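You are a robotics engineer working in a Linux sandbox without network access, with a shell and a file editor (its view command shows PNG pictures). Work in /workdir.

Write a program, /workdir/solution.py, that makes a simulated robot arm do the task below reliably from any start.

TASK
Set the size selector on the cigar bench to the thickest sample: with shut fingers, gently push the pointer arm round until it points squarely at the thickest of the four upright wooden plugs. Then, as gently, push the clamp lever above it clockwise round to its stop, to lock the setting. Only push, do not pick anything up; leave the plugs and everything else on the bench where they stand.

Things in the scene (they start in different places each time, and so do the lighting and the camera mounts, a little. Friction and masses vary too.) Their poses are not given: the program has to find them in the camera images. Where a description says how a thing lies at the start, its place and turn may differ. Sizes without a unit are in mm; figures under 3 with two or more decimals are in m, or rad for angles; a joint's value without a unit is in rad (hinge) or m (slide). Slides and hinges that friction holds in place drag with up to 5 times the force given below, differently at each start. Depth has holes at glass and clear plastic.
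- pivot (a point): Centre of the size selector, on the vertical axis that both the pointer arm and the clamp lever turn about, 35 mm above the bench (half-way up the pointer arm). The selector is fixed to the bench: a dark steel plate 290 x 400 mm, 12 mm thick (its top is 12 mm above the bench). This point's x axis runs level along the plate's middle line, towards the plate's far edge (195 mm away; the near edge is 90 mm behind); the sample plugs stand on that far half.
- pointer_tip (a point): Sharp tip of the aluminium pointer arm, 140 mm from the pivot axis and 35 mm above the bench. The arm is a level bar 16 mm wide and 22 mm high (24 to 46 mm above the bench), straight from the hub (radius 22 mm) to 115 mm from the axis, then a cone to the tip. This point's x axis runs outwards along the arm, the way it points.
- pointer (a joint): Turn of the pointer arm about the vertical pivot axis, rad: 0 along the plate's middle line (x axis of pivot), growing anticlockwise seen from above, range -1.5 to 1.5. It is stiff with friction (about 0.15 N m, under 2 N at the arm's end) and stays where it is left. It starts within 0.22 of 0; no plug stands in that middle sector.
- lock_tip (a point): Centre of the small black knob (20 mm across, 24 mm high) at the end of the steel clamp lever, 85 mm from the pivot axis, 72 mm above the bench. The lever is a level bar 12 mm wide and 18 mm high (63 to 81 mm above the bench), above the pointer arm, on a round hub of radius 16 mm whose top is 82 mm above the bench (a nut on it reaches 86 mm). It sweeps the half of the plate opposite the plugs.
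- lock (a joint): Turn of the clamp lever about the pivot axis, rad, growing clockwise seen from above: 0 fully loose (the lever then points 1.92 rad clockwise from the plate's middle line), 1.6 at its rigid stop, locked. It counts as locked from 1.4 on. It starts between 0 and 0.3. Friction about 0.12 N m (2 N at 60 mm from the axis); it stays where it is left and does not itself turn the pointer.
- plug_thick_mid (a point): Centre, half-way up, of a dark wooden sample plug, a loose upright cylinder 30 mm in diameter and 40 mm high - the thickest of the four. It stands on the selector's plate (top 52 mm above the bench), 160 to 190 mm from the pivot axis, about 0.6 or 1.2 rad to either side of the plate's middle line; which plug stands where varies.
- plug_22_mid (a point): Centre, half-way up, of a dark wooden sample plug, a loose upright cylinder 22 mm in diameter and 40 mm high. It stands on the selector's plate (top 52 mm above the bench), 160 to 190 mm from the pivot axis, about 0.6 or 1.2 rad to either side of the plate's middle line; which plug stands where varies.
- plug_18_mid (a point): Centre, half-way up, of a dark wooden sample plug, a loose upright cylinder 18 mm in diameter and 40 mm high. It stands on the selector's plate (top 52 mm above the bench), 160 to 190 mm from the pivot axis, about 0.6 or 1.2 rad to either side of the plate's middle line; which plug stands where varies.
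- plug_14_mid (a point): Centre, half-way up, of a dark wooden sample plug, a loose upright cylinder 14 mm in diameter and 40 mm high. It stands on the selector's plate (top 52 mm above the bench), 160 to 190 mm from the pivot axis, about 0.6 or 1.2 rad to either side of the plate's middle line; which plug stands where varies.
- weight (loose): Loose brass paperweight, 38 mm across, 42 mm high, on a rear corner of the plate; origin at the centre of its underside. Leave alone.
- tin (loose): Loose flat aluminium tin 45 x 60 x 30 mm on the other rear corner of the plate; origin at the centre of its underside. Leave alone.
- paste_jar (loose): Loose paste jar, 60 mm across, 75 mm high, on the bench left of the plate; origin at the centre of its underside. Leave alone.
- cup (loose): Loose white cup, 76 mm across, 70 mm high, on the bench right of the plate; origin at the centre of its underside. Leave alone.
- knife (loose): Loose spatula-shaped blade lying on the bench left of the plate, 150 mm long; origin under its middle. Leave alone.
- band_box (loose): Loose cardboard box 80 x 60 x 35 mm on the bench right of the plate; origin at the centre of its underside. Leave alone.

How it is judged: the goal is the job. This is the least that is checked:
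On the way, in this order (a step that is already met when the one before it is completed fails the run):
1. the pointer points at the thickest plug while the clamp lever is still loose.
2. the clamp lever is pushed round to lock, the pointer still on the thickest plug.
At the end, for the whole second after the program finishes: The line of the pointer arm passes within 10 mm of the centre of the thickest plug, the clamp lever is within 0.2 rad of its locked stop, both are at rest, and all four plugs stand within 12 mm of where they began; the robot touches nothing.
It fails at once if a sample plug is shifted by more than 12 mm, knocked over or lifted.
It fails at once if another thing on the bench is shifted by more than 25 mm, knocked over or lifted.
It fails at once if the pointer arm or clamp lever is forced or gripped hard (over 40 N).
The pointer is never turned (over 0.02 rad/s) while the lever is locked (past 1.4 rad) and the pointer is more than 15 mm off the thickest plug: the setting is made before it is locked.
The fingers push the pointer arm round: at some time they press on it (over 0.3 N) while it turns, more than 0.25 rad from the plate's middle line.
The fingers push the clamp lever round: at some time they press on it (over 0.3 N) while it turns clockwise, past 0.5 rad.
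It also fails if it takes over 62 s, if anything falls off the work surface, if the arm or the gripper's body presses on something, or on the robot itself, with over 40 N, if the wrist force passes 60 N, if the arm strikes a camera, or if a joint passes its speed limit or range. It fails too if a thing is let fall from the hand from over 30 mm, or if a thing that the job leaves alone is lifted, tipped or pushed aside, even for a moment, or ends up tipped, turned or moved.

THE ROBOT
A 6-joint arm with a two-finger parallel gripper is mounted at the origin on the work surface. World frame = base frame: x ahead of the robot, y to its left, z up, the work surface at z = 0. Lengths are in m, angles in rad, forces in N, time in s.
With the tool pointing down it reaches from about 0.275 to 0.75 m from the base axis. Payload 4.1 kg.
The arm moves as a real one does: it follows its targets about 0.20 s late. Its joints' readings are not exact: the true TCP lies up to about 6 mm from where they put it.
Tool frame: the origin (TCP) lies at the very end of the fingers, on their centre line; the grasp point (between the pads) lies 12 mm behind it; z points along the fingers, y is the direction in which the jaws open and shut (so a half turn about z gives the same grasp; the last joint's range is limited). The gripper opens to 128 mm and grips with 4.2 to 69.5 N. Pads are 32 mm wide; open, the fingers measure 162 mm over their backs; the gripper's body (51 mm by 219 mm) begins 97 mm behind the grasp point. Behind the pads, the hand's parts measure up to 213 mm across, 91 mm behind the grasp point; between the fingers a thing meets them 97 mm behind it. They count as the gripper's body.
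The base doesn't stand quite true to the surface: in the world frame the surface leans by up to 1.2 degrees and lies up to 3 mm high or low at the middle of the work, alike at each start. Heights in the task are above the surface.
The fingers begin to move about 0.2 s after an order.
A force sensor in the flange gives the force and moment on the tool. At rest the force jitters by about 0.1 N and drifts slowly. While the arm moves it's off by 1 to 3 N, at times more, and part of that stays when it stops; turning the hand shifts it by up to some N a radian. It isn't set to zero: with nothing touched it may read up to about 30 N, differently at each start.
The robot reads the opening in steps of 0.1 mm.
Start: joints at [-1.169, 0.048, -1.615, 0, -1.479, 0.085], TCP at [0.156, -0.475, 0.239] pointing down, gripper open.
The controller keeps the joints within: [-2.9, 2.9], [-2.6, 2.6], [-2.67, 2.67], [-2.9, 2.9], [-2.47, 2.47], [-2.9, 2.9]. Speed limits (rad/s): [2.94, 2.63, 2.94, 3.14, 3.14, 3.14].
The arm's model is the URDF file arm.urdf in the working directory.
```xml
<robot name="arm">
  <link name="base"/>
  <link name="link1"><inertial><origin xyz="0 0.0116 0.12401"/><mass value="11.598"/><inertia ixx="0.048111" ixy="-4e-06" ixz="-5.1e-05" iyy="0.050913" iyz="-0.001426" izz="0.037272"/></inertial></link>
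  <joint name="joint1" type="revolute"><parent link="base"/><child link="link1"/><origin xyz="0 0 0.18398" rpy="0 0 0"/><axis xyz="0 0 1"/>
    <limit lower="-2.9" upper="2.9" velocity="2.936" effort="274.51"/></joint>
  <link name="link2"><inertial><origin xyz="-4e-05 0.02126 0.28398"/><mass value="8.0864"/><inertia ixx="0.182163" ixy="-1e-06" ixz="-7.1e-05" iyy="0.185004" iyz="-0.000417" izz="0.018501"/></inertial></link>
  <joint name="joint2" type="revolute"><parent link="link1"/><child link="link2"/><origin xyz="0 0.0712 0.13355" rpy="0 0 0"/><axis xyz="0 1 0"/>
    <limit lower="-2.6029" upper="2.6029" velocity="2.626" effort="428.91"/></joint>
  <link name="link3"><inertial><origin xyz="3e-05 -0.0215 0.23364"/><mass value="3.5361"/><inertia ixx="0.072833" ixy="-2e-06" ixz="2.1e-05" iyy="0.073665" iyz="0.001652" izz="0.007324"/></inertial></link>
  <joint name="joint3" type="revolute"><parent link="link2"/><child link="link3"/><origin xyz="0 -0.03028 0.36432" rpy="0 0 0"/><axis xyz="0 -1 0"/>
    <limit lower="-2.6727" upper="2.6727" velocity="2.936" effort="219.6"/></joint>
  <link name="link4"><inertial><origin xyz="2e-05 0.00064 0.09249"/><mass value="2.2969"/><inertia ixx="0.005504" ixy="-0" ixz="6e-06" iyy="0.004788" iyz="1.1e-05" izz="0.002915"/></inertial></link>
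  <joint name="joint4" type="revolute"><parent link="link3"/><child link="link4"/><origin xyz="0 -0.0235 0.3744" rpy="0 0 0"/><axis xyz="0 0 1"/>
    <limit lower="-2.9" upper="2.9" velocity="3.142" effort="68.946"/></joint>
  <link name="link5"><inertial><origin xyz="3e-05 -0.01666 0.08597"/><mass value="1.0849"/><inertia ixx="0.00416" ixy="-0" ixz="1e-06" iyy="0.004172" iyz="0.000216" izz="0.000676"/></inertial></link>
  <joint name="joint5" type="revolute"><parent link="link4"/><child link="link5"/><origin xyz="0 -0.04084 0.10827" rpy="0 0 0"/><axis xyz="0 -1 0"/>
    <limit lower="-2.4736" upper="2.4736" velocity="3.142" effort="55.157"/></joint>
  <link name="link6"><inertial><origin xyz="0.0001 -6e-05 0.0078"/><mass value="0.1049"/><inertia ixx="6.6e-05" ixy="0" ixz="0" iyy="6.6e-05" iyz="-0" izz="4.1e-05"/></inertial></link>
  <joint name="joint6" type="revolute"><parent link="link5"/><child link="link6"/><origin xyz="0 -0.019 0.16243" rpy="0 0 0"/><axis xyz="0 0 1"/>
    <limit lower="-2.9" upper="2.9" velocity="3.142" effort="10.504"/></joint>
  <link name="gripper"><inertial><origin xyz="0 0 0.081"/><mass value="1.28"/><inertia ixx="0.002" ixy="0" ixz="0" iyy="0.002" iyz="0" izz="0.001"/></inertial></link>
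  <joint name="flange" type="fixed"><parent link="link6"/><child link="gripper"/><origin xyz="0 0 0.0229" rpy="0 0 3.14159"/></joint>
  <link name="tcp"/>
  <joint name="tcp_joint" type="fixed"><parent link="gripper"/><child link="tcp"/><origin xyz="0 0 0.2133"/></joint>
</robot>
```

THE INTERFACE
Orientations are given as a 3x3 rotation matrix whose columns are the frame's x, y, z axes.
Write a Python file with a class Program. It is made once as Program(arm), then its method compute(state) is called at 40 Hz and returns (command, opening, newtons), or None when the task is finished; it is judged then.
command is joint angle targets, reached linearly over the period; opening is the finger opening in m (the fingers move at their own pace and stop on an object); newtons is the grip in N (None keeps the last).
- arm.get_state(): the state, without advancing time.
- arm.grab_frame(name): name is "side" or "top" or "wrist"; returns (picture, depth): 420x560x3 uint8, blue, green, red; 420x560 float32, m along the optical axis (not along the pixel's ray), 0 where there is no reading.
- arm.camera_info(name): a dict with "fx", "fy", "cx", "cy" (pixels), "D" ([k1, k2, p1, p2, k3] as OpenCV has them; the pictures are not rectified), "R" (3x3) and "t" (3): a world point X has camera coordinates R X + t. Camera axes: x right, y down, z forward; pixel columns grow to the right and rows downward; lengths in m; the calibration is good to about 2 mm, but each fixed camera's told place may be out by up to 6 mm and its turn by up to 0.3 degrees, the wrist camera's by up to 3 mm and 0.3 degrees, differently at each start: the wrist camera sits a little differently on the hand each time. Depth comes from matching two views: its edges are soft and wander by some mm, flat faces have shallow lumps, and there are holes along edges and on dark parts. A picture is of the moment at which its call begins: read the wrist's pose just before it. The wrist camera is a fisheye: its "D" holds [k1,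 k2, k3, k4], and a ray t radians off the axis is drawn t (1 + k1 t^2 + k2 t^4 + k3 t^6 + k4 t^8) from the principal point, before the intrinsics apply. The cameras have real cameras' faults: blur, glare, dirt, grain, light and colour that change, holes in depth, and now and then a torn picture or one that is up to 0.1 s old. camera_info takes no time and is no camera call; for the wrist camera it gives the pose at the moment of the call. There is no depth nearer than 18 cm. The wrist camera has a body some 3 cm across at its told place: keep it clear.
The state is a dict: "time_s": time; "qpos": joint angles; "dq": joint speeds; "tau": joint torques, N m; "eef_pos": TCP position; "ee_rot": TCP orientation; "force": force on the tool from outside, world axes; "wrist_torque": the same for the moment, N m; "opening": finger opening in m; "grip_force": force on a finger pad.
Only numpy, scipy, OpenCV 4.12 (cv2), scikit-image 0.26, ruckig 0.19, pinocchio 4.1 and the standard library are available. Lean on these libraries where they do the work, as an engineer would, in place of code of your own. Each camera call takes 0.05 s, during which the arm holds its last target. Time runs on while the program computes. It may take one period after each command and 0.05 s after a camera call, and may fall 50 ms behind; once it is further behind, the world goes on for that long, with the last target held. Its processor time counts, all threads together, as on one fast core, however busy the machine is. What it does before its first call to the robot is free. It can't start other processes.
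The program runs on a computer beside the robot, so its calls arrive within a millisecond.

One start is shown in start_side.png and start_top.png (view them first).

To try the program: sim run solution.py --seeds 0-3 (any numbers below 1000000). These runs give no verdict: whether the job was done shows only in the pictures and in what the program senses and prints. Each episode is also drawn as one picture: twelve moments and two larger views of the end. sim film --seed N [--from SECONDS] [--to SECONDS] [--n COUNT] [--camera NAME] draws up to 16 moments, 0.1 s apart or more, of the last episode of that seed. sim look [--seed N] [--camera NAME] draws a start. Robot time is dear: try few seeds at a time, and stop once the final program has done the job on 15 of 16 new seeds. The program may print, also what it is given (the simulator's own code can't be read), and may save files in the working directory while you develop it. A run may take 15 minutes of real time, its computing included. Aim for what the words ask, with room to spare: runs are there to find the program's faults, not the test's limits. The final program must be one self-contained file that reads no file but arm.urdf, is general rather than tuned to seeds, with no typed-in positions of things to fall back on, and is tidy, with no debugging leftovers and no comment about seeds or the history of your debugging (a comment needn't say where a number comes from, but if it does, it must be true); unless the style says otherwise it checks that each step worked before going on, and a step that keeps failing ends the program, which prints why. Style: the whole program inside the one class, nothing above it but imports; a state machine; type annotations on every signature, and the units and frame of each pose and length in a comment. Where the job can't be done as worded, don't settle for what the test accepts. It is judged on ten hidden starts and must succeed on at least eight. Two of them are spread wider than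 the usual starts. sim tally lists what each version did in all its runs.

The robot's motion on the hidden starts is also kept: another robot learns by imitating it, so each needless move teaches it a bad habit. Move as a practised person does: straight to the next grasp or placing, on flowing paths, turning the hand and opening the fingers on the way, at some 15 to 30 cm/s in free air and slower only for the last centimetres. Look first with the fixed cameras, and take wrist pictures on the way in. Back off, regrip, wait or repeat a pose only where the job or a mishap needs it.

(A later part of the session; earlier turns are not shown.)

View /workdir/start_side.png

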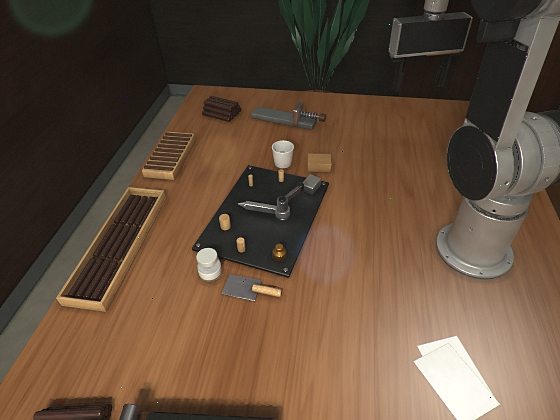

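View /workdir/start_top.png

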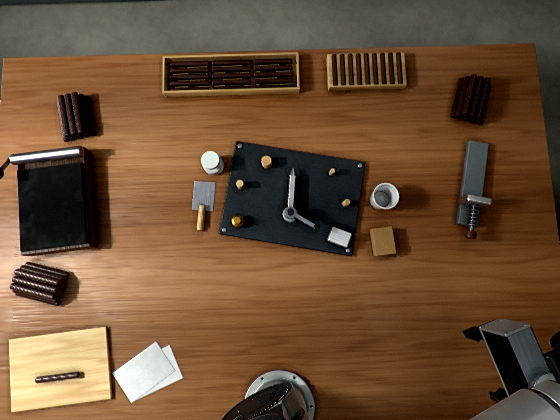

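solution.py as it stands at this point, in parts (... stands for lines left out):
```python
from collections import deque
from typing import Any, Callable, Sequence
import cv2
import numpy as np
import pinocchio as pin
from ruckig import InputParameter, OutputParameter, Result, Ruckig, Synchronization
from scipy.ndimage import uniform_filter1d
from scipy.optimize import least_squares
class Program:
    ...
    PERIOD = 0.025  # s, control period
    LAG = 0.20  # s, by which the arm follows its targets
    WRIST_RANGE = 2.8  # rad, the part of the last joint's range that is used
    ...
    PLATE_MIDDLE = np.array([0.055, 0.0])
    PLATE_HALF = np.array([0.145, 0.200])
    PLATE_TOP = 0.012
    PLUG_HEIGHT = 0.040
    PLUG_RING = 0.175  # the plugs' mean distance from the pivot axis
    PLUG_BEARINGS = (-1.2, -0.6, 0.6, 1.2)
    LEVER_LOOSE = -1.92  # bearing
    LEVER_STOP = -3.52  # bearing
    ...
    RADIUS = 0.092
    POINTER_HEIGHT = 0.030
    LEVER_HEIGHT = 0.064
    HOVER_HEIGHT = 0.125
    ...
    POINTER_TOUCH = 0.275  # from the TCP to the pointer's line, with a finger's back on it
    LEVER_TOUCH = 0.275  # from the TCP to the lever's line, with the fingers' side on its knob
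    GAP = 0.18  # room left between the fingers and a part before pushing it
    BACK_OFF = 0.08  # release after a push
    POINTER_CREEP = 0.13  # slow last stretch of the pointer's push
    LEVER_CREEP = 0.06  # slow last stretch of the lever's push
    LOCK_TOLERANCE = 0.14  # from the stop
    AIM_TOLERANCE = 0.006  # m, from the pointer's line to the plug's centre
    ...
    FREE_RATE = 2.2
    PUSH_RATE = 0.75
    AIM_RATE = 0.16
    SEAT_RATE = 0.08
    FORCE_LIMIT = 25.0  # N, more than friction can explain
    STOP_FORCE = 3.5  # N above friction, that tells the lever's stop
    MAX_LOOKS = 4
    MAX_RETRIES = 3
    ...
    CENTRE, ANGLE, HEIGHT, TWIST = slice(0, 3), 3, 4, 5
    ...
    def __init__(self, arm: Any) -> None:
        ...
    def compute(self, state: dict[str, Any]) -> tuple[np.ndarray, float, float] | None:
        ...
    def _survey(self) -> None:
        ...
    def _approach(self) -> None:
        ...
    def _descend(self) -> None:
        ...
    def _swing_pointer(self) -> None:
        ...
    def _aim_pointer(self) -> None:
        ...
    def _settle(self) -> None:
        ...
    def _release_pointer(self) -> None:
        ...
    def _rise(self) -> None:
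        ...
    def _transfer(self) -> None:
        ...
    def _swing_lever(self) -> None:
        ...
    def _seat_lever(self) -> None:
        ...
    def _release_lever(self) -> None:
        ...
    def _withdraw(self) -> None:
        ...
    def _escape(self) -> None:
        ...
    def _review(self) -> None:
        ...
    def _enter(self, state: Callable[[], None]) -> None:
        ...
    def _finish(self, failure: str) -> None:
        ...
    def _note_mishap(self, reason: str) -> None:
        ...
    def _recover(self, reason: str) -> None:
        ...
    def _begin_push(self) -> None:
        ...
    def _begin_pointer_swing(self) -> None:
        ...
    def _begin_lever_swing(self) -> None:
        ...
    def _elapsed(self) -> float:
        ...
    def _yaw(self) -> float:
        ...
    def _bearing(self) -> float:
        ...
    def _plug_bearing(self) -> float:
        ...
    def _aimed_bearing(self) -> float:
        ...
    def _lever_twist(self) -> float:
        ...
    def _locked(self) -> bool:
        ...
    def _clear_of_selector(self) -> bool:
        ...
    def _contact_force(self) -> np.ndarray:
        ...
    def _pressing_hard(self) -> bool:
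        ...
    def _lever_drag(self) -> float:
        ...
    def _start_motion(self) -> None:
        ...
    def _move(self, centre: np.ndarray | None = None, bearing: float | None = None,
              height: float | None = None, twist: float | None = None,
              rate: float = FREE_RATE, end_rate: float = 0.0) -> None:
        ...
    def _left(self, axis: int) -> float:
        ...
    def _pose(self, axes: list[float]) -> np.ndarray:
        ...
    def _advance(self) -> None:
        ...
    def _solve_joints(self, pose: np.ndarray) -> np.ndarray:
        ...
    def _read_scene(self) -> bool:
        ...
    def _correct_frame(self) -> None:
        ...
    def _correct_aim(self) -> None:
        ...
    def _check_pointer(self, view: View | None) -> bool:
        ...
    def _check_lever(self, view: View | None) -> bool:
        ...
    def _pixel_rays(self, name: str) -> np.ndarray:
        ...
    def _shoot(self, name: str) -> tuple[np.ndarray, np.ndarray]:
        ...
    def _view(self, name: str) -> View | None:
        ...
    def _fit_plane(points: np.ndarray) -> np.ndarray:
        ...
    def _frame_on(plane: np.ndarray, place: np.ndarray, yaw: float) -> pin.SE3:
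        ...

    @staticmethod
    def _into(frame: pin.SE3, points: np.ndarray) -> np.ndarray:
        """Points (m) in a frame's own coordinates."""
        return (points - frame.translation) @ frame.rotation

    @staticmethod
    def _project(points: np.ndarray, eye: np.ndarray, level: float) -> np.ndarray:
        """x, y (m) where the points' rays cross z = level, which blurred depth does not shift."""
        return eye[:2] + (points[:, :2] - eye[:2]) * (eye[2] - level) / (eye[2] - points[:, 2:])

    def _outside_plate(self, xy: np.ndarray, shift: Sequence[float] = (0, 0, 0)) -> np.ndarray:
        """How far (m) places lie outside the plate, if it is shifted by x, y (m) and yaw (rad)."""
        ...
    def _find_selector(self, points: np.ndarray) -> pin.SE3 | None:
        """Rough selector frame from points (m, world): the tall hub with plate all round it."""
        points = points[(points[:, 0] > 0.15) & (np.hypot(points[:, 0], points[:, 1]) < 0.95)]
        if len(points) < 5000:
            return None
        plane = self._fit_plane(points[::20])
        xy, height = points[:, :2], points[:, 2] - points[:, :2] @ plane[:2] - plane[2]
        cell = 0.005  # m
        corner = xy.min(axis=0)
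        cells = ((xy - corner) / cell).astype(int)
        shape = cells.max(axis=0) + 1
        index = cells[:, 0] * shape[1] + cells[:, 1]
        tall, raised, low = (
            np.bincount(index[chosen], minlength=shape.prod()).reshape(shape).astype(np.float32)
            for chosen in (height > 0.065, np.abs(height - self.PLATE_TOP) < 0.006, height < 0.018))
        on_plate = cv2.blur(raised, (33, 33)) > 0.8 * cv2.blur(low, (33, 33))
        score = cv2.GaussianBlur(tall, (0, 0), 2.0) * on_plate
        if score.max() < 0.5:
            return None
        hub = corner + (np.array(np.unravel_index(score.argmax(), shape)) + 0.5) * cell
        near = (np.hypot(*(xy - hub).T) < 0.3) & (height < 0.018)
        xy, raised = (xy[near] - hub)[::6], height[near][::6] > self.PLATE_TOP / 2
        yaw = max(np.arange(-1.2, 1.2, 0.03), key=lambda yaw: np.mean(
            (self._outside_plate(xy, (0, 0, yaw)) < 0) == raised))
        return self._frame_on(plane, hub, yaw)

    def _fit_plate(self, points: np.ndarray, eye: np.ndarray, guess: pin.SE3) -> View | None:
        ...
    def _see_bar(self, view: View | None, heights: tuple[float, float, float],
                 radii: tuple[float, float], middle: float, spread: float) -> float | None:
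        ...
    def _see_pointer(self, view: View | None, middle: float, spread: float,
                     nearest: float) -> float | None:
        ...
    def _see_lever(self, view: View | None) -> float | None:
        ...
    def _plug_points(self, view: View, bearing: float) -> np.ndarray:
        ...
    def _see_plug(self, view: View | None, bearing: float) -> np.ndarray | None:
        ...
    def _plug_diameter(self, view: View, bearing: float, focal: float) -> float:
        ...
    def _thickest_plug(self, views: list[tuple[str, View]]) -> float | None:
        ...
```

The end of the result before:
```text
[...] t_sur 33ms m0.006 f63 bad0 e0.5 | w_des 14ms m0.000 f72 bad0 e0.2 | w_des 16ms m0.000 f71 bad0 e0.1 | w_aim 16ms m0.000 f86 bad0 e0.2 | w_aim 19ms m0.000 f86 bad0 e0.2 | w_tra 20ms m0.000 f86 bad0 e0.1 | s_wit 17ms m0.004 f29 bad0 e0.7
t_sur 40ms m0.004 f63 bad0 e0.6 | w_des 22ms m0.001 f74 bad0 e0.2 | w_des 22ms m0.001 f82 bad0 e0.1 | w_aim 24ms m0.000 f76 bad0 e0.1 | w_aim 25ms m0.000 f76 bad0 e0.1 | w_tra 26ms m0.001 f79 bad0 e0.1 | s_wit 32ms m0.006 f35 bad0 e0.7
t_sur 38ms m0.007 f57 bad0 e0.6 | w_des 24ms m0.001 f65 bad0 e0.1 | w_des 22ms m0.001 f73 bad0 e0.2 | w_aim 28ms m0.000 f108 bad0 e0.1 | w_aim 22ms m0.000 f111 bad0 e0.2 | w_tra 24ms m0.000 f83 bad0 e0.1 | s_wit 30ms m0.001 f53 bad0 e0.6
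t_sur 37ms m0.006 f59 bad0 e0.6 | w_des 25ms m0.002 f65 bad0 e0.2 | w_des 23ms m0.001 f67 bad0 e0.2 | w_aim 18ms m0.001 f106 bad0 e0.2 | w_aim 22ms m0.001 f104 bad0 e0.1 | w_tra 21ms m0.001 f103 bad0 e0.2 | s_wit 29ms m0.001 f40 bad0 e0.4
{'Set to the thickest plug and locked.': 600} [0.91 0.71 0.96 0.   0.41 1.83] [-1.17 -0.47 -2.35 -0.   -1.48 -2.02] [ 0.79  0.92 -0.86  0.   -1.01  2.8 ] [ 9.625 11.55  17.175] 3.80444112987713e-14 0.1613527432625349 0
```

```bash
cd /workdir; wc -l solution.py; sed -n 685p solution.py; cat > dev/inj.py <<'E'

Base2 = Program
class Program(Base2):
    def _correct_aim(s):
        if not s.mishaps:
            super()._correct_aim()
            s.bias += -0.08*s.sense if s.sense<0 else 0.08*s.sense   # cw: overshoot, ccw: undershoot
            s._move(bearing=s._aimed_bearing(), rate=s.AIM_RATE)
    def _swing_lever(s):
        if not getattr(s,'hit',0) and s._elapsed()>1.2:
            s.hit=1; s._recover('injected')
        else: super()._swing_lever()
E
cat solution.py dev/tail.py dev/inj.py > dev/fault.py; sim run dev/fault.py --seeds 4,6
```

```text
685 solution.py
        return self.PLUG_BEARINGS[diameters.argmax()] if first > max(second + 0.002, 0.026) else None
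seed 4: ran (25.69 s, 0.07 s of it while the program computed)
  peaks (forces smoothed over 0.04 s; joint_speed as a share of its limit): {'wrist_N': 11.15, 'joint_speed': 0.67}
  printed:
    frame [ 8.4 -3.4  3.7] h 0.117
    frame [-0.2 -0.3  0. ] h 0.088
    aim [0.034] sense -1.0 left 0.126
    aim [0.034 0.037] sense -1.0 left 0.106
    The pointer's line passes -14.2 mm from the plug's centre.
    Mishap: the pointer missed the plug.
    frame [0.6 0.4 1.2] h 0.123
    frame [-0.2  0.1  0. ] h 0.110
    The pointer's line passes -6.2 mm from the plug's centre.
    Mishap: the pointer missed the plug.
    frame [ 0.1 -0.2 -0. ] h 0.119
    frame [ 0.2 -0.1  0.1] h 0.107
    The pointer's line passes +0.7 mm from the plug's centre.
    Mishap: injected.
    The pointer's line passes +0.7 mm from the plug's centre.
    The lever is +0.67 rad from its stop.
    The lever is -0.02 rad from its stop.
    Set to the thickest plug and locked.
    _approach@0.07 _descend@2.94 _swing_pointer@3.69 _aim_pointer@5.42 _settle@7.02 _release_pointer@7.14 _rise@7.32 _transfer@7.67 _approach@7.94 _descend@8.72 _swing_pointer@9.62 _aim_pointer@10.69 _settle@10.72 _release_pointer@10.82 _rise@10.99 _transfer@11.02 _approach@11.62 _descend@12.42 _swing_pointer@13.27 _aim_pointer@14.42 _settle@14.44 _release_pointer@14.57 _rise@14.74 _transfer@14.77 _swing_lever@15.74 _escape@16.94 _review@17.77 _approach@19.49 _descend@20.32 _swing_lever@20.87 _seat_lever@22.22 _release_lever@23.29 _withdraw@23.52
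    543_61 yaw -0.34 plug -1.19
seed 6: ran (21.32 s, 0.05 s of it while the program computed)
  peaks (forces smoothed over 0.04 s; joint_speed as a share of its limit): {'wrist_N': 15.5, 'joint_speed': 0.5}
  printed:
    frame [ 2.7 -1.5  5.1] h 0.117
    frame [-0.2 -0.   0. ] h 0.085
    aim [0.001] sense 1.0 left 0.091
    aim [ 0.001 -0.003] sense 1.0 left 0.080
    The pointer's line passes -11.7 mm from the plug's centre.
    Mishap: the pointer missed the plug.
    frame [ 0.8 -2.1 -0.2] h 0.115
    frame [-0.2 -0.2  0.1] h 0.098
    The pointer's line passes -4.0 mm from the plug's centre.
    Mishap: injected.
    The pointer's line passes -5.1 mm from the plug's centre.
    The lever is +0.59 rad from its stop.
    The lever is -0.00 rad from its stop.
    Set to the thickest plug and locked.
    _approach@0.05 _descend@2.27 _swing_pointer@3.02 _aim_pointer@4.45 _settle@4.88 _release_pointer@5.00 _rise@5.17 _transfer@5.20 _approach@5.80 _descend@7.05 _swing_pointer@7.85 _aim_pointer@9.55 _settle@9.57 _release_pointer@9.68 _rise@9.85 _transfer@9.88 _swing_lever@11.15 _escape@12.38 _review@13.20 _approach@14.90 _descend@15.75 _swing_lever@16.30 _seat_lever@17.52 _release_lever@18.93 _withdraw@19.15
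    527_-151 yaw -0.11 plug 0.65
seed 4 drawn, picture: /workdir/pics/film_21_4.png
seed 6 drawn, picture: /workdir/pics/film_21_6.png
2 run
```

View /workdir/pics/film_21_4.png

```bash
cd /workdir; sed -n 1,420p solution.py
```

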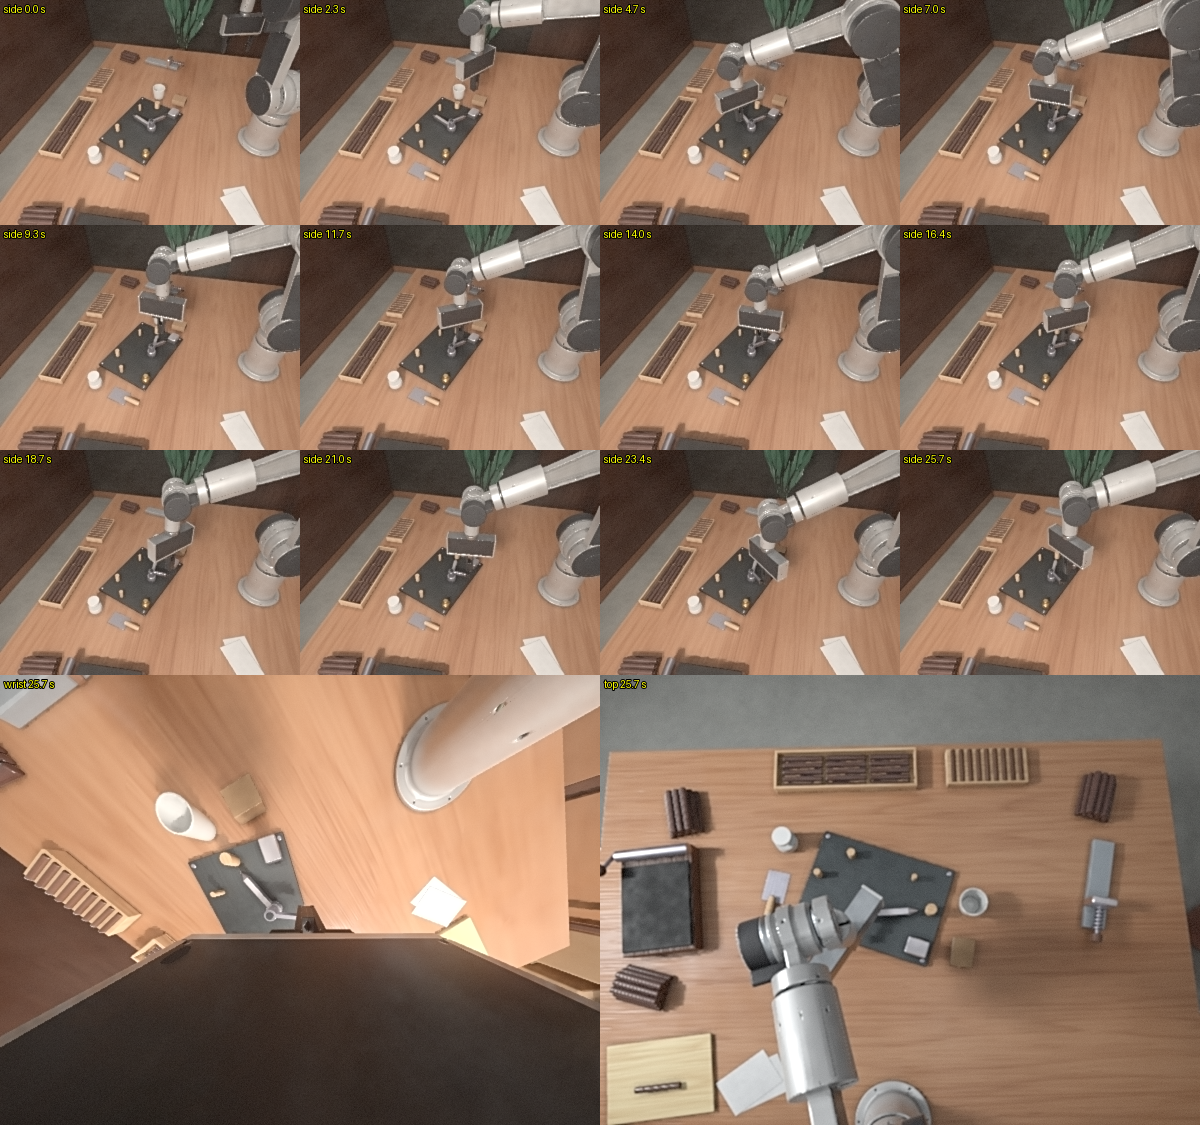

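```text
from collections import deque
from typing import Any, Callable, Sequence

import cv2
import numpy as np
import pinocchio as pin
from ruckig import InputParameter, OutputParameter, Result, Ruckig, Synchronization
from scipy.ndimage import uniform_filter1d
from scipy.optimize import least_squares


class Program:
    """Turns the selector's pointer to the thickest plug, then locks the clamp lever.

    The shut fingers point straight down and do both pushes on one circle round the pivot.

    Units are m, rad, s and N. Frames:
      world     the robot's base frame.
      selector  origin on the bench under the pivot, x along the plate's middle line, z up.
    A bearing is an angle about the pivot, anticlockwise from the selector's x axis.
    """

    PERIOD = 0.025  # s, control period
    LAG = 0.20  # s, by which the arm follows its targets
    WRIST_RANGE = 2.8  # rad, the part of the last joint's range that is used

    # The selector: lengths in m in the selector frame, angles in rad.
    PLATE_MIDDLE = np.array([0.055, 0.0])
    PLATE_HALF = np.array([0.145, 0.200])
    PLATE_TOP = 0.012
    PLUG_HEIGHT = 0.040
    PLUG_RING = 0.175  # the plugs' mean distance from the pivot axis
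    PLUG_BEARINGS = (-1.2, -0.6, 0.6, 1.2)
    LEVER_LOOSE = -1.92  # bearing
    LEVER_STOP = -3.52  # bearing

    # The fingertips: m from the pivot axis, and m above the bench.
    RADIUS = 0.092
    POINTER_HEIGHT = 0.030
    LEVER_HEIGHT = 0.064
    HOVER_HEIGHT = 0.125

    # Bearing differences, rad.
    POINTER_TOUCH = 0.275  # from the TCP to the pointer's line, with a finger's back on it
    LEVER_TOUCH = 0.275  # from the TCP to the lever's line, with the fingers' side on its knob
    GAP = 0.18  # room left between the fingers and a part before pushing it
    BACK_OFF = 0.08  # release after a push
    POINTER_CREEP = 0.13  # slow last stretch of the pointer's push
    LEVER_CREEP = 0.06  # slow last stretch of the lever's push
    LOCK_TOLERANCE = 0.14  # from the stop
    AIM_TOLERANCE = 0.006  # m, from the pointer's line to the plug's centre

    # Rates about the pivot, rad/s.
    FREE_RATE = 2.2
    PUSH_RATE = 0.75
    AIM_RATE = 0.16
    SEAT_RATE = 0.08

    FORCE_LIMIT = 25.0  # N, more than friction can explain
    STOP_FORCE = 3.5  # N above friction, that tells the lever's stop
    MAX_LOOKS = 4
    MAX_RETRIES = 3

    # Axes of the motion generator: the centre of the fingertips' circle (world x, y, z, m), the
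    # TCP's angle on it (rad from world x), its height above the centre (m), and the twist of the
    # tool's x axis from the outward direction (rad, anticlockwise).
    CENTRE, ANGLE, HEIGHT, TWIST = slice(0, 3), 3, 4, 5

    # A picture fitted to the plate: the selector frame in the world as that picture has it, then
    # its points and the camera's place in that frame, m. As each picture is fitted on its own,
    # the camera's calibration error drops out of the bearings measured in it.
    View = tuple[pin.SE3, np.ndarray, np.ndarray]

    def __init__(self, arm: Any) -> None:
        self.model = pin.buildModelFromUrdf("arm.urdf")
        self.data = self.model.createData()
        self.tcp = self.model.getFrameId("tcp")
        self.arm = arm
        self.rays = {name: self._pixel_rays(name) for name in ("top", "side", "wrist")}

        self.generator = Ruckig(6, self.PERIOD)
        self.motion = InputParameter(6)
        self.motion.max_acceleration = [0.6, 0.6, 0.3, 5.0, 0.6, 7.0]
        self.motion.max_jerk = [3.0, 3.0, 3.0, 40.0, 4.0, 40.0]
        self.step = OutputParameter(6)
        self.moving = False
        self.arrived = False  # the targets have reached the goal; the arm is LAG behind them

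        self.sensed = arm.get_state()
        self.joints = np.array(self.sensed["qpos"])  # rad, latest targets
        self.sent = deque(maxlen=40)  # (time in s, ANGLE in rad) of the latest targets
        self.forces = deque(maxlen=3)  # N, world, latest readings
        self.free_force = np.zeros(3)  # N, world, the reading with nothing touched
        self.drags = deque(maxlen=10)  # N, the lever's resistance before its stop

        self.frame = pin.SE3.Identity()  # selector frame in the world, m
        self.plug = np.zeros(2)  # thickest plug's centre, selector x, y, m
        self.pointer = 0.0  # bearing, rad
        self.lever = 0.0  # bearing, rad
        self.aimed = False  # the pointer has been seen to point at the plug
        self.sense = 1.0  # of the pointer's push: 1 anticlockwise, -1 clockwise
        self.bias = 0.0  # rad, by which the pushed pointer is anticlockwise of where expected
        self.mishaps: list[str] = []

        self.state: Callable[[], None] | None = self._survey
        self.entered = self.sensed["time_s"]  # s, when the state began
        self.looks = 0  # pictures tried in this state
        self.findings: list[float] = []  # what they showed

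    def compute(self, state: dict[str, Any]) -> tuple[np.ndarray, float, float] | None:
        """Runs the present state, then gives joint targets (rad), opening (m) and grip (N)."""
        self.sensed = state
        self.forces.append(np.array(state["force"]))
        self.state()
        if self.state is None:
            return None
        if self.moving:
            self._advance()
        return self.joints, 0.0, 15.0

    # ------------------------------------------------------------------ states

    def _survey(self) -> None:
        """Finds the selector and the thickest plug with the fixed cameras."""
        self.looks += 1
        if self._read_scene():
            self._start_motion()
            self._begin_push()
        elif self.looks >= self.MAX_LOOKS:
            self._finish("the selector and its thickest plug could not be made out")

    def _approach(self) -> None:
        """Travels to above the landing place, and bends down into the descent."""
        left = self._pose(self.motion.target_position) - self._pose(self.motion.current_position)
        if np.linalg.norm(left[:3]) < 0.026 and abs(left[3]) < 0.3:
            self.free_force = np.mean(self.forces, axis=0)
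            self._move(height=self.LEVER_HEIGHT if self.aimed else self.POINTER_HEIGHT)
            self._enter(self._descend)

    def _descend(self) -> None:
        """Comes down beside the part, correcting the selector's place with the wrist camera."""
        if self._pressing_hard():
            self._recover("the fingers came down on something")
        elif not self.aimed and self.looks < 2 and self._elapsed() > 0.39 + 0.2 * self.looks:
            self.looks += 1
            self._correct_frame()
        elif self._left(self.HEIGHT) < 0.012:
            if self.aimed:
                self._begin_lever_swing()
            else:
                self._begin_pointer_swing()

    def _swing_pointer(self) -> None:
        """Pushes the pointer round, slowing down just short of the plug."""
        if self._pressing_hard():
            self._recover("the pointer resisted too much")
        elif self.arrived:
            self._move(bearing=self._aimed_bearing(), rate=self.AIM_RATE)
            self._enter(self._aim_pointer)

    def _aim_pointer(self) -> None:
        """Creeps on to the plug's line, and lets the wrist camera correct where to end."""
        if self._pressing_hard():
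            self._recover("the pointer resisted too much")
        elif self.arrived:
            self._enter(self._settle)
        elif self.looks < 2 and self._elapsed() > 0.22 + 0.12 * self.looks:
            self.looks += 1
            self._correct_aim()

    def _settle(self) -> None:
        """Lets the arm catch up, then releases the pointer."""
        if self._elapsed() > 0.1:
            self.pointer = self._plug_bearing()
            self._move(bearing=self._aimed_bearing() - self.sense * self.BACK_OFF)
            self._enter(self._release_pointer)

    def _release_pointer(self) -> None:
        """Starts to rise once the fingers are off the pointer."""
        if self._left(self.ANGLE) < 0.7 * self.BACK_OFF:
            self._move(height=self.LEVER_HEIGHT)
            self._enter(self._rise)

    def _rise(self) -> None:
        """Heads for the lever as soon as the pointer is not in the way."""
        if self.sense > 0 or self._left(self.HEIGHT) < 0.015:
            self._move(bearing=self.lever + self.LEVER_TOUCH + self.GAP, twist=self._lever_twist(),
                       end_rate=-self.PUSH_RATE)
            self._enter(self._transfer)

    def _transfer(self) -> None:
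        """Goes round to the lever, checking the pointer with the wrist camera on the way."""
        height = self.sensed["eef_pos"][2] - self.frame.translation[2]  # m above the bench
        if self.aimed:
            if self.arrived:
                self._begin_lever_swing()
        elif self.looks >= self.MAX_LOOKS or self.arrived:
            self._recover("the pointer could not be checked")
        elif height > self.LEVER_HEIGHT - 0.008:
            self.looks += 1
            self.free_force = np.mean(self.forces, axis=0)
            expected = self.pointer
            if self._check_pointer(self._view("wrist")) and not self.aimed:
                self.bias += self.pointer - expected
                if len(self.mishaps) < self.MAX_RETRIES:
                    self._note_mishap("the pointer missed the plug")
                    self._begin_push()
                else:
                    self._recover("the pointer missed the plug")

    def _swing_lever(self) -> None:
        """Pushes the lever round, slowing down just short of its stop."""
        self.drags.append(self._lever_drag())
        if self._pressing_hard():
            self._recover("the lever resisted too much")
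        elif self.arrived:
            self._move(bearing=self.LEVER_STOP + self.LEVER_TOUCH - 0.2, rate=self.SEAT_RATE)
            self._enter(self._seat_lever)

    def _seat_lever(self) -> None:
        """Creeps on until the force tells that the lever is on its stop."""
        if self._lever_drag() > np.median(self.drags) + self.STOP_FORCE or self._pressing_hard():
            self._move(bearing=self._bearing() + 1.5 * self.BACK_OFF)
            self._enter(self._release_lever)
        elif self.arrived:
            self._recover("the lever's stop was not felt")

    def _release_lever(self) -> None:
        """Starts to rise once the fingers are off the lever."""
        if self._left(self.ANGLE) < self.BACK_OFF:
            self._move(height=self.HOVER_HEIGHT)
            self._enter(self._withdraw)

    def _withdraw(self) -> None:
        """Rises clear, and checks the lever with the side camera."""
        if self._clear_of_selector():
            self.looks += 1
            if self._check_lever(self._view("side")) and self._locked():
                self._finish("")
            elif self.looks >= self.MAX_LOOKS:
                self._recover("the lever was not seen at its stop")

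    def _escape(self) -> None:
        """Rises clear after a mishap, then goes where the wrist camera sees the whole selector."""
        if self._clear_of_selector():
            if len(self.mishaps) > self.MAX_RETRIES:
                self._finish(f"{self.mishaps[-1]}, and the retries are used up")
            else:
                self._move(bearing=-np.pi, twist=np.pi)
                self._enter(self._review)

    def _review(self) -> None:
        """Looks at the pointer and the lever afresh, and takes up whatever is left to do."""
        if not self.arrived:
            self.entered = self.sensed["time_s"]
        elif self._elapsed() > 2 * self.LAG:
            self.looks += 1
            view = self._view("wrist")
            if not (self._check_pointer(view) and self._check_lever(view)):
                if self.looks >= self.MAX_LOOKS:
                    self._finish("the pointer and the lever could not be seen again")
            elif self._locked():
                self._finish("" if self.aimed else "the lever is locked with the pointer off")
            else:
                self.frame = view[0]
                self._begin_push()

    # ------------------------------------------------------------------ transitions

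    def _enter(self, state: Callable[[], None]) -> None:
        self.state = state
        self.entered = self.sensed["time_s"]
        self.looks = 0
        self.findings = []

    def _finish(self, failure: str) -> None:
        print(f"Stopped: {failure}." if failure else "Set to the thickest plug and locked.")
        self.state = None

    def _note_mishap(self, reason: str) -> None:
        print(f"Mishap: {reason}.")
        self.mishaps.append(reason)

    def _recover(self, reason: str) -> None:
        """After a mishap, undoes the last of the motion about the pivot and rises."""
        self._note_mishap(reason)
        sense = np.sign(round(self.motion.current_velocity[self.ANGLE], 2))
        self._move(bearing=self._bearing() - sense * 1.5 * self.BACK_OFF, height=self.HOVER_HEIGHT,
                   twist=self.motion.current_position[self.TWIST])
        self._enter(self._escape)

    def _begin_push(self) -> None:
        """Sets off for above the landing place of the push that is due."""
        if self.aimed:
            bearing, twist = self.lever + self.LEVER_TOUCH + self.GAP, self._lever_twist()
        else:
            self.sense = 1.0 if self._plug_bearing() > self.pointer else -1.0
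            bearing = self.pointer - self.sense * (self.POINTER_TOUCH + self.GAP)
            bearing = max(bearing, (self.pointer + self.lever) / 2)  # keeps clear of the lever
            twist = self.sense * self.POINTER_TOUCH
        self._move(centre=self.frame.translation, bearing=bearing, height=self.HOVER_HEIGHT,
                   twist=twist)
        self._enter(self._approach)

    def _begin_pointer_swing(self) -> None:
        if abs(self._plug_bearing() - self.pointer) > 1.5 * self.POINTER_CREEP:
            self._move(bearing=self._aimed_bearing() - self.sense * self.POINTER_CREEP,
                       rate=self.PUSH_RATE, end_rate=self.sense * self.AIM_RATE)
        else:
            self._move(bearing=self._aimed_bearing(), rate=self.AIM_RATE)
        self._enter(self._swing_pointer)

    def _begin_lever_swing(self) -> None:
        self._move(bearing=self.LEVER_STOP + self.LEVER_TOUCH + self.LEVER_CREEP,
                   rate=self.PUSH_RATE, end_rate=-self.SEAT_RATE)
        self._enter(self._swing_lever)

    # ------------------------------------------------------------------ what the states ask

    def _elapsed(self) -> float:
        return self.sensed["time_s"] - self.entered

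    def _yaw(self) -> float:
        """Direction of the plate's middle line, rad from world x."""
        return float(np.arctan2(self.frame.rotation[1, 0], self.frame.rotation[0, 0]))

    def _bearing(self) -> float:
        """The bearing (rad) of the TCP's latest target."""
        return self.motion.current_position[self.ANGLE] - self._yaw()

    def _plug_bearing(self) -> float:
        return float(np.arctan2(self.plug[1], self.plug[0]))

    def _aimed_bearing(self) -> float:
        """The TCP's bearing (rad) at which the pushed pointer points at the plug."""
        return self._plug_bearing() - self.sense * self.POINTER_TOUCH - self.bias

    def _lever_twist(self) -> float:
        """The twist (rad) that lays the fingers' side along the lever."""
        return np.pi / 2 - self.LEVER_TOUCH

    def _locked(self) -> bool:
        return self.lever < self.LEVER_STOP + self.LOCK_TOLERANCE

    def _clear_of_selector(self) -> bool:
        return self.sensed["eef_pos"][2] - self.frame.translation[2] > self.HOVER_HEIGHT - 0.004

    def _contact_force(self) -> np.ndarray:
        """Force on the fingers, N, world."""
        return np.mean(self.forces, axis=0) - self.free_force

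    def _pressing_hard(self) -> bool:
        return bool(np.linalg.norm(self._contact_force()) > self.FORCE_LIMIT)

    def _lever_drag(self) -> float:
        """Force (N) against the fingers' clockwise motion."""
        x, y, _ = self.sensed["eef_pos"] - self.frame.translation  # m, world axes
        return float(self._contact_force()[:2] @ [-y, x] / np.hypot(x, y))

    # ------------------------------------------------------------------ motion

    def _start_motion(self) -> None:
        """Starts the generator at the hand's present pose, with its circle carried along."""
        sense = 1.0 if self._plug_bearing() > self.pointer else -1.0
        angle = self._yaw() + self.pointer - sense * (self.POINTER_TOUCH + self.GAP)
        tcp, rotation = self.sensed["eef_pos"], self.sensed["ee_rot"]  # m, world
        level = self.frame.translation[2]  # m, world z of the bench
        self.motion.current_position = self.motion.target_position = [
            tcp[0] - self.RADIUS * np.cos(angle), tcp[1] - self.RADIUS * np.sin(angle), level,
            angle, tcp[2] - level, np.arctan2(rotation[1, 0], rotation[0, 0]) - angle]
        self.moving = True

    def _move(self, centre: np.ndarray | None = None, bearing: float | None = None,
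              height: float | None = None, twist: float | None = None,
              rate: float = FREE_RATE, end_rate: float = 0.0) -> None:
        """Gives the named axes new goals, which they make for without stopping.

        centre is in m in the world, height in m above the bench, bearing and twist in rad. The
        hand goes round the pivot at up to rate and passes its goal at end_rate, in rad/s.
        """
        goal = np.array(self.motion.target_position)
        angle = None if bearing is None else bearing + self._yaw()
        for axis, value in ((self.CENTRE, centre), (self.ANGLE, angle), (self.HEIGHT, height),
                            (self.TWIST, twist)):
            if value is not None:
                goal[axis] = value
        travel = np.abs(goal - self.motion.current_position)[:2]  # m, world x and y
        speeds = np.maximum(0.29 * travel / max(np.hypot(*travel), 1e-9), 0.05)  # m/s
        self.motion.target_position = goal
        self.motion.target_velocity = [0.0, 0.0, 0.0, end_rate, 0.0, 0.0]
        self.motion.max_velocity = [*speeds, 0.05, rate, 0.15, 2.3]
        # The height goes at its own pace, except on a straight run to a new centre and height.
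        apart = (2,) if centre is not None and height is not None else (2, self.HEIGHT)
        self.motion.per_dof_synchronization = [
            Synchronization.No if axis in apart else Synchronization.Time for axis in range(6)]
        self.arrived = False

    def _left(self, axis: int) -> float:
        """How far (m or rad) an axis' target still is from its goal."""
        return abs(self.motion.target_position[axis] - self.motion.current_position[axis])

    def _pose(self, axes: list[float]) -> np.ndarray:
        """The TCP's world x, y, z (m) and the heading of the tool's x axis (rad from world x)."""
        x, y, z, angle, height, twist = axes
        return np.array([x + self.RADIUS * np.cos(angle), y + self.RADIUS * np.sin(angle),
                         z + height, angle + twist])

    def _advance(self) -> None:
        """Steps the joint targets on, making up for time spent on pictures."""
        now = self.arm.get_state()["time_s"]
        periods = round((now - self.sent[-1][0]) / self.PERIOD) if self.sent else 1
        for _ in range(int(np.clip(periods, 1, 3))):
            if not self.arrived:
                self.arrived = self.generator.update(self.motion, self.step) == Result.Finished
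                self.step.pass_to_input(self.motion)
        self.sent.append((now, self.motion.current_position[self.ANGLE]))
        self.joints = self._solve_joints(self._pose(self.motion.current_position))

    def _solve_joints(self, pose: np.ndarray) -> np.ndarray:
        """Joint angles (rad) near the latest ones that point the tool down at a _pose."""
```

```bash
cd /workdir; python - <<'E'
s=open('solution.py').read()
def rep(a,b):
    global s
    assert s.count(a)==1,a
    s=s.replace(a,b)
rep("""        elif height > self.LEVER_HEIGHT - 0.008:
            self.looks += 1
            self.free_force = np.mean(self.forces, axis=0)
            expected = self.pointer
            if self._check_pointer(self._view("wrist")) and not self.aimed:
                self.bias += self.pointer - expected
                if len(self.mishaps) < self.MAX_RETRIES:
                    self._note_mishap("the pointer missed the plug")
                    self._begin_push()
                else:
                    self._recover("the pointer missed the plug")
""","""        elif height > self.LEVER_HEIGHT - 0.006:
            self.looks += 1
            self.free_force = np.mean(self.forces, axis=0)
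            before = self.pointer
            if self._check_pointer(self._view("wrist")):
                self.findings.append(self.pointer - before)
            if not self.aimed and len(self.findings) == 2:  # two pictures show a miss
                self.bias += sum(self.findings)
                self._aim_again()
""")
rep("""    def _begin_push(self)""",'''    def _aim_again(self) -> None:
        """Goes straight back to a pointer that missed, while there are retries left."""
        if len(self.mishaps) < self.MAX_RETRIES:
            self._note_mishap("the pointer missed the plug")
            self._begin_push()
        else:
            self._recover("the pointer missed the plug")

    def _begin_push(self)''')
rep("""        self.state()
        if self.state is None:""","""        if self._elapsed() > self.STATE_TIMEOUT:
            self._finish(f"the step '{self.state.__name__.strip('_')}' did not end")
        else:
            self.state()
        if self.state is None:""")
rep("""    MAX_LOOKS = 4
""","""    STATE_TIMEOUT = 10.0  # s
    MAX_LOOKS = 4
""")
rep("""        return self.PLUG_BEARINGS[diameters.argmax()] if first > max(second + 0.002, 0.026) else None""",
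"""        clear = first > max(second + 0.002, 0.026)
        return self.PLUG_BEARINGS[diameters.argmax()] if clear else None""")
rep("self.findings: list[float] = []  # what they showed","self.findings: list[float] = []  # what they showed, m or rad")
rep("that point the tool down at a _pose.","that point the tool down at a world pose.")
rep("""    def _project(points""","""    def _project(points""")
rep("""        cell = 0.005  # m
""","""        cell = 0.005  # m, of a grid on the world's x and y
""")
rep("""        hub = corner + (np.array(np.unravel_index(score.argmax(), shape)) + 0.5) * cell
""","""        hub = corner + np.add(np.unravel_index(score.argmax(), shape), 0.5) * cell  # m, world x, y
""")
open('solution.py','w').write(s)
E
awk 'length>100{print FILENAME":"NR}' solution.py; sed -i 's/range(600)/range(150)/' dev/kin.py; OMP_NUM_THREADS=1 python dev/kin.py; sim run solution.py --seeds 100-105
```

```text
{'Set to the thickest plug and locked.': 150} [0.82 0.71 0.96 0.   0.41 1.75] [-1.17 -0.37 -2.34 -0.   -1.48 -1.98] [ 0.79  0.88 -0.86  0.   -1.01  2.8 ] [ 9.9    11.5375 13.325 ] 3.719243054597301e-14 0.1614656393287991 0
seed 100: ran (13.66 s, 0.06 s of it while the program computed)
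  peaks (forces smoothed over 0.04 s; joint_speed as a share of its limit): {'wrist_N': 12.0, 'joint_speed': 0.41}
  printed:
    The pointer's line passes +3.9 mm from the plug's centre.
    The lever is +0.02 rad from its stop.
    Set to the thickest plug and locked.
seed 101: ran (14.22 s, 0.07 s of it while the program computed)
  peaks (forces smoothed over 0.04 s; joint_speed as a share of its limit): {'wrist_N': 13.77, 'joint_speed': 0.34}
  printed:
    The pointer's line passes +3.4 mm from the plug's centre.
    The lever is +0.00 rad from its stop.
    Set to the thickest plug and locked.
seed 102: ran (13.85 s, 0.05 s of it while the program computed)
  peaks (forces smoothed over 0.04 s; joint_speed as a share of its limit): {'wrist_N': 17.43, 'joint_speed': 0.32}
  printed:
    The pointer's line passes -3.0 mm from the plug's centre.
    The lever is -0.01 rad from its stop.
    Set to the thickest plug and locked.
seed 103: ran (13.88 s, 0.06 s of it while the program computed)
  peaks (forces smoothed over 0.04 s; joint_speed as a share of its limit): {'wrist_N': 17.42, 'joint_speed': 0.55}
  printed:
    The pointer's line passes -2.4 mm from the plug's centre.
    The lever is -0.02 rad from its stop.
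    Set to the thickest plug and locked.
seed 104: ran (13.56 s, 0.06 s of it while the program computed)
  peaks (forces smoothed over 0.04 s; joint_speed as a share of its limit): {'wrist_N': 15.89, 'joint_speed': 0.29}
  printed:
    The pointer's line passes -0.6 mm from the plug's centre.
    The lever is -0.00 rad from its stop.
    Set to the thickest plug and locked.
seed 105: ran (14.96 s, 0.06 s of it while the program computed)
  peaks (forces smoothed over 0.04 s; joint_speed as a share of its limit): {'wrist_N': 14.78, 'joint_speed': 0.39}
  printed:
    The pointer's line passes +2.1 mm from the plug's centre.
    The lever is -0.03 rad from its stop.
    Set to the thickest plug and locked.
seed 100 drawn, picture: /workdir/pics/film_27_100.png
seed 101 drawn, picture: /workdir/pics/film_27_101.png
seed 102 drawn, picture: /workdir/pics/film_27_102.png
seed 103 drawn, picture: /workdir/pics/film_27_103.png
seed 104 drawn, picture: /workdir/pics/film_27_104.png
seed 105 drawn, picture: /workdir/pics/film_27_105.png
6 run
```

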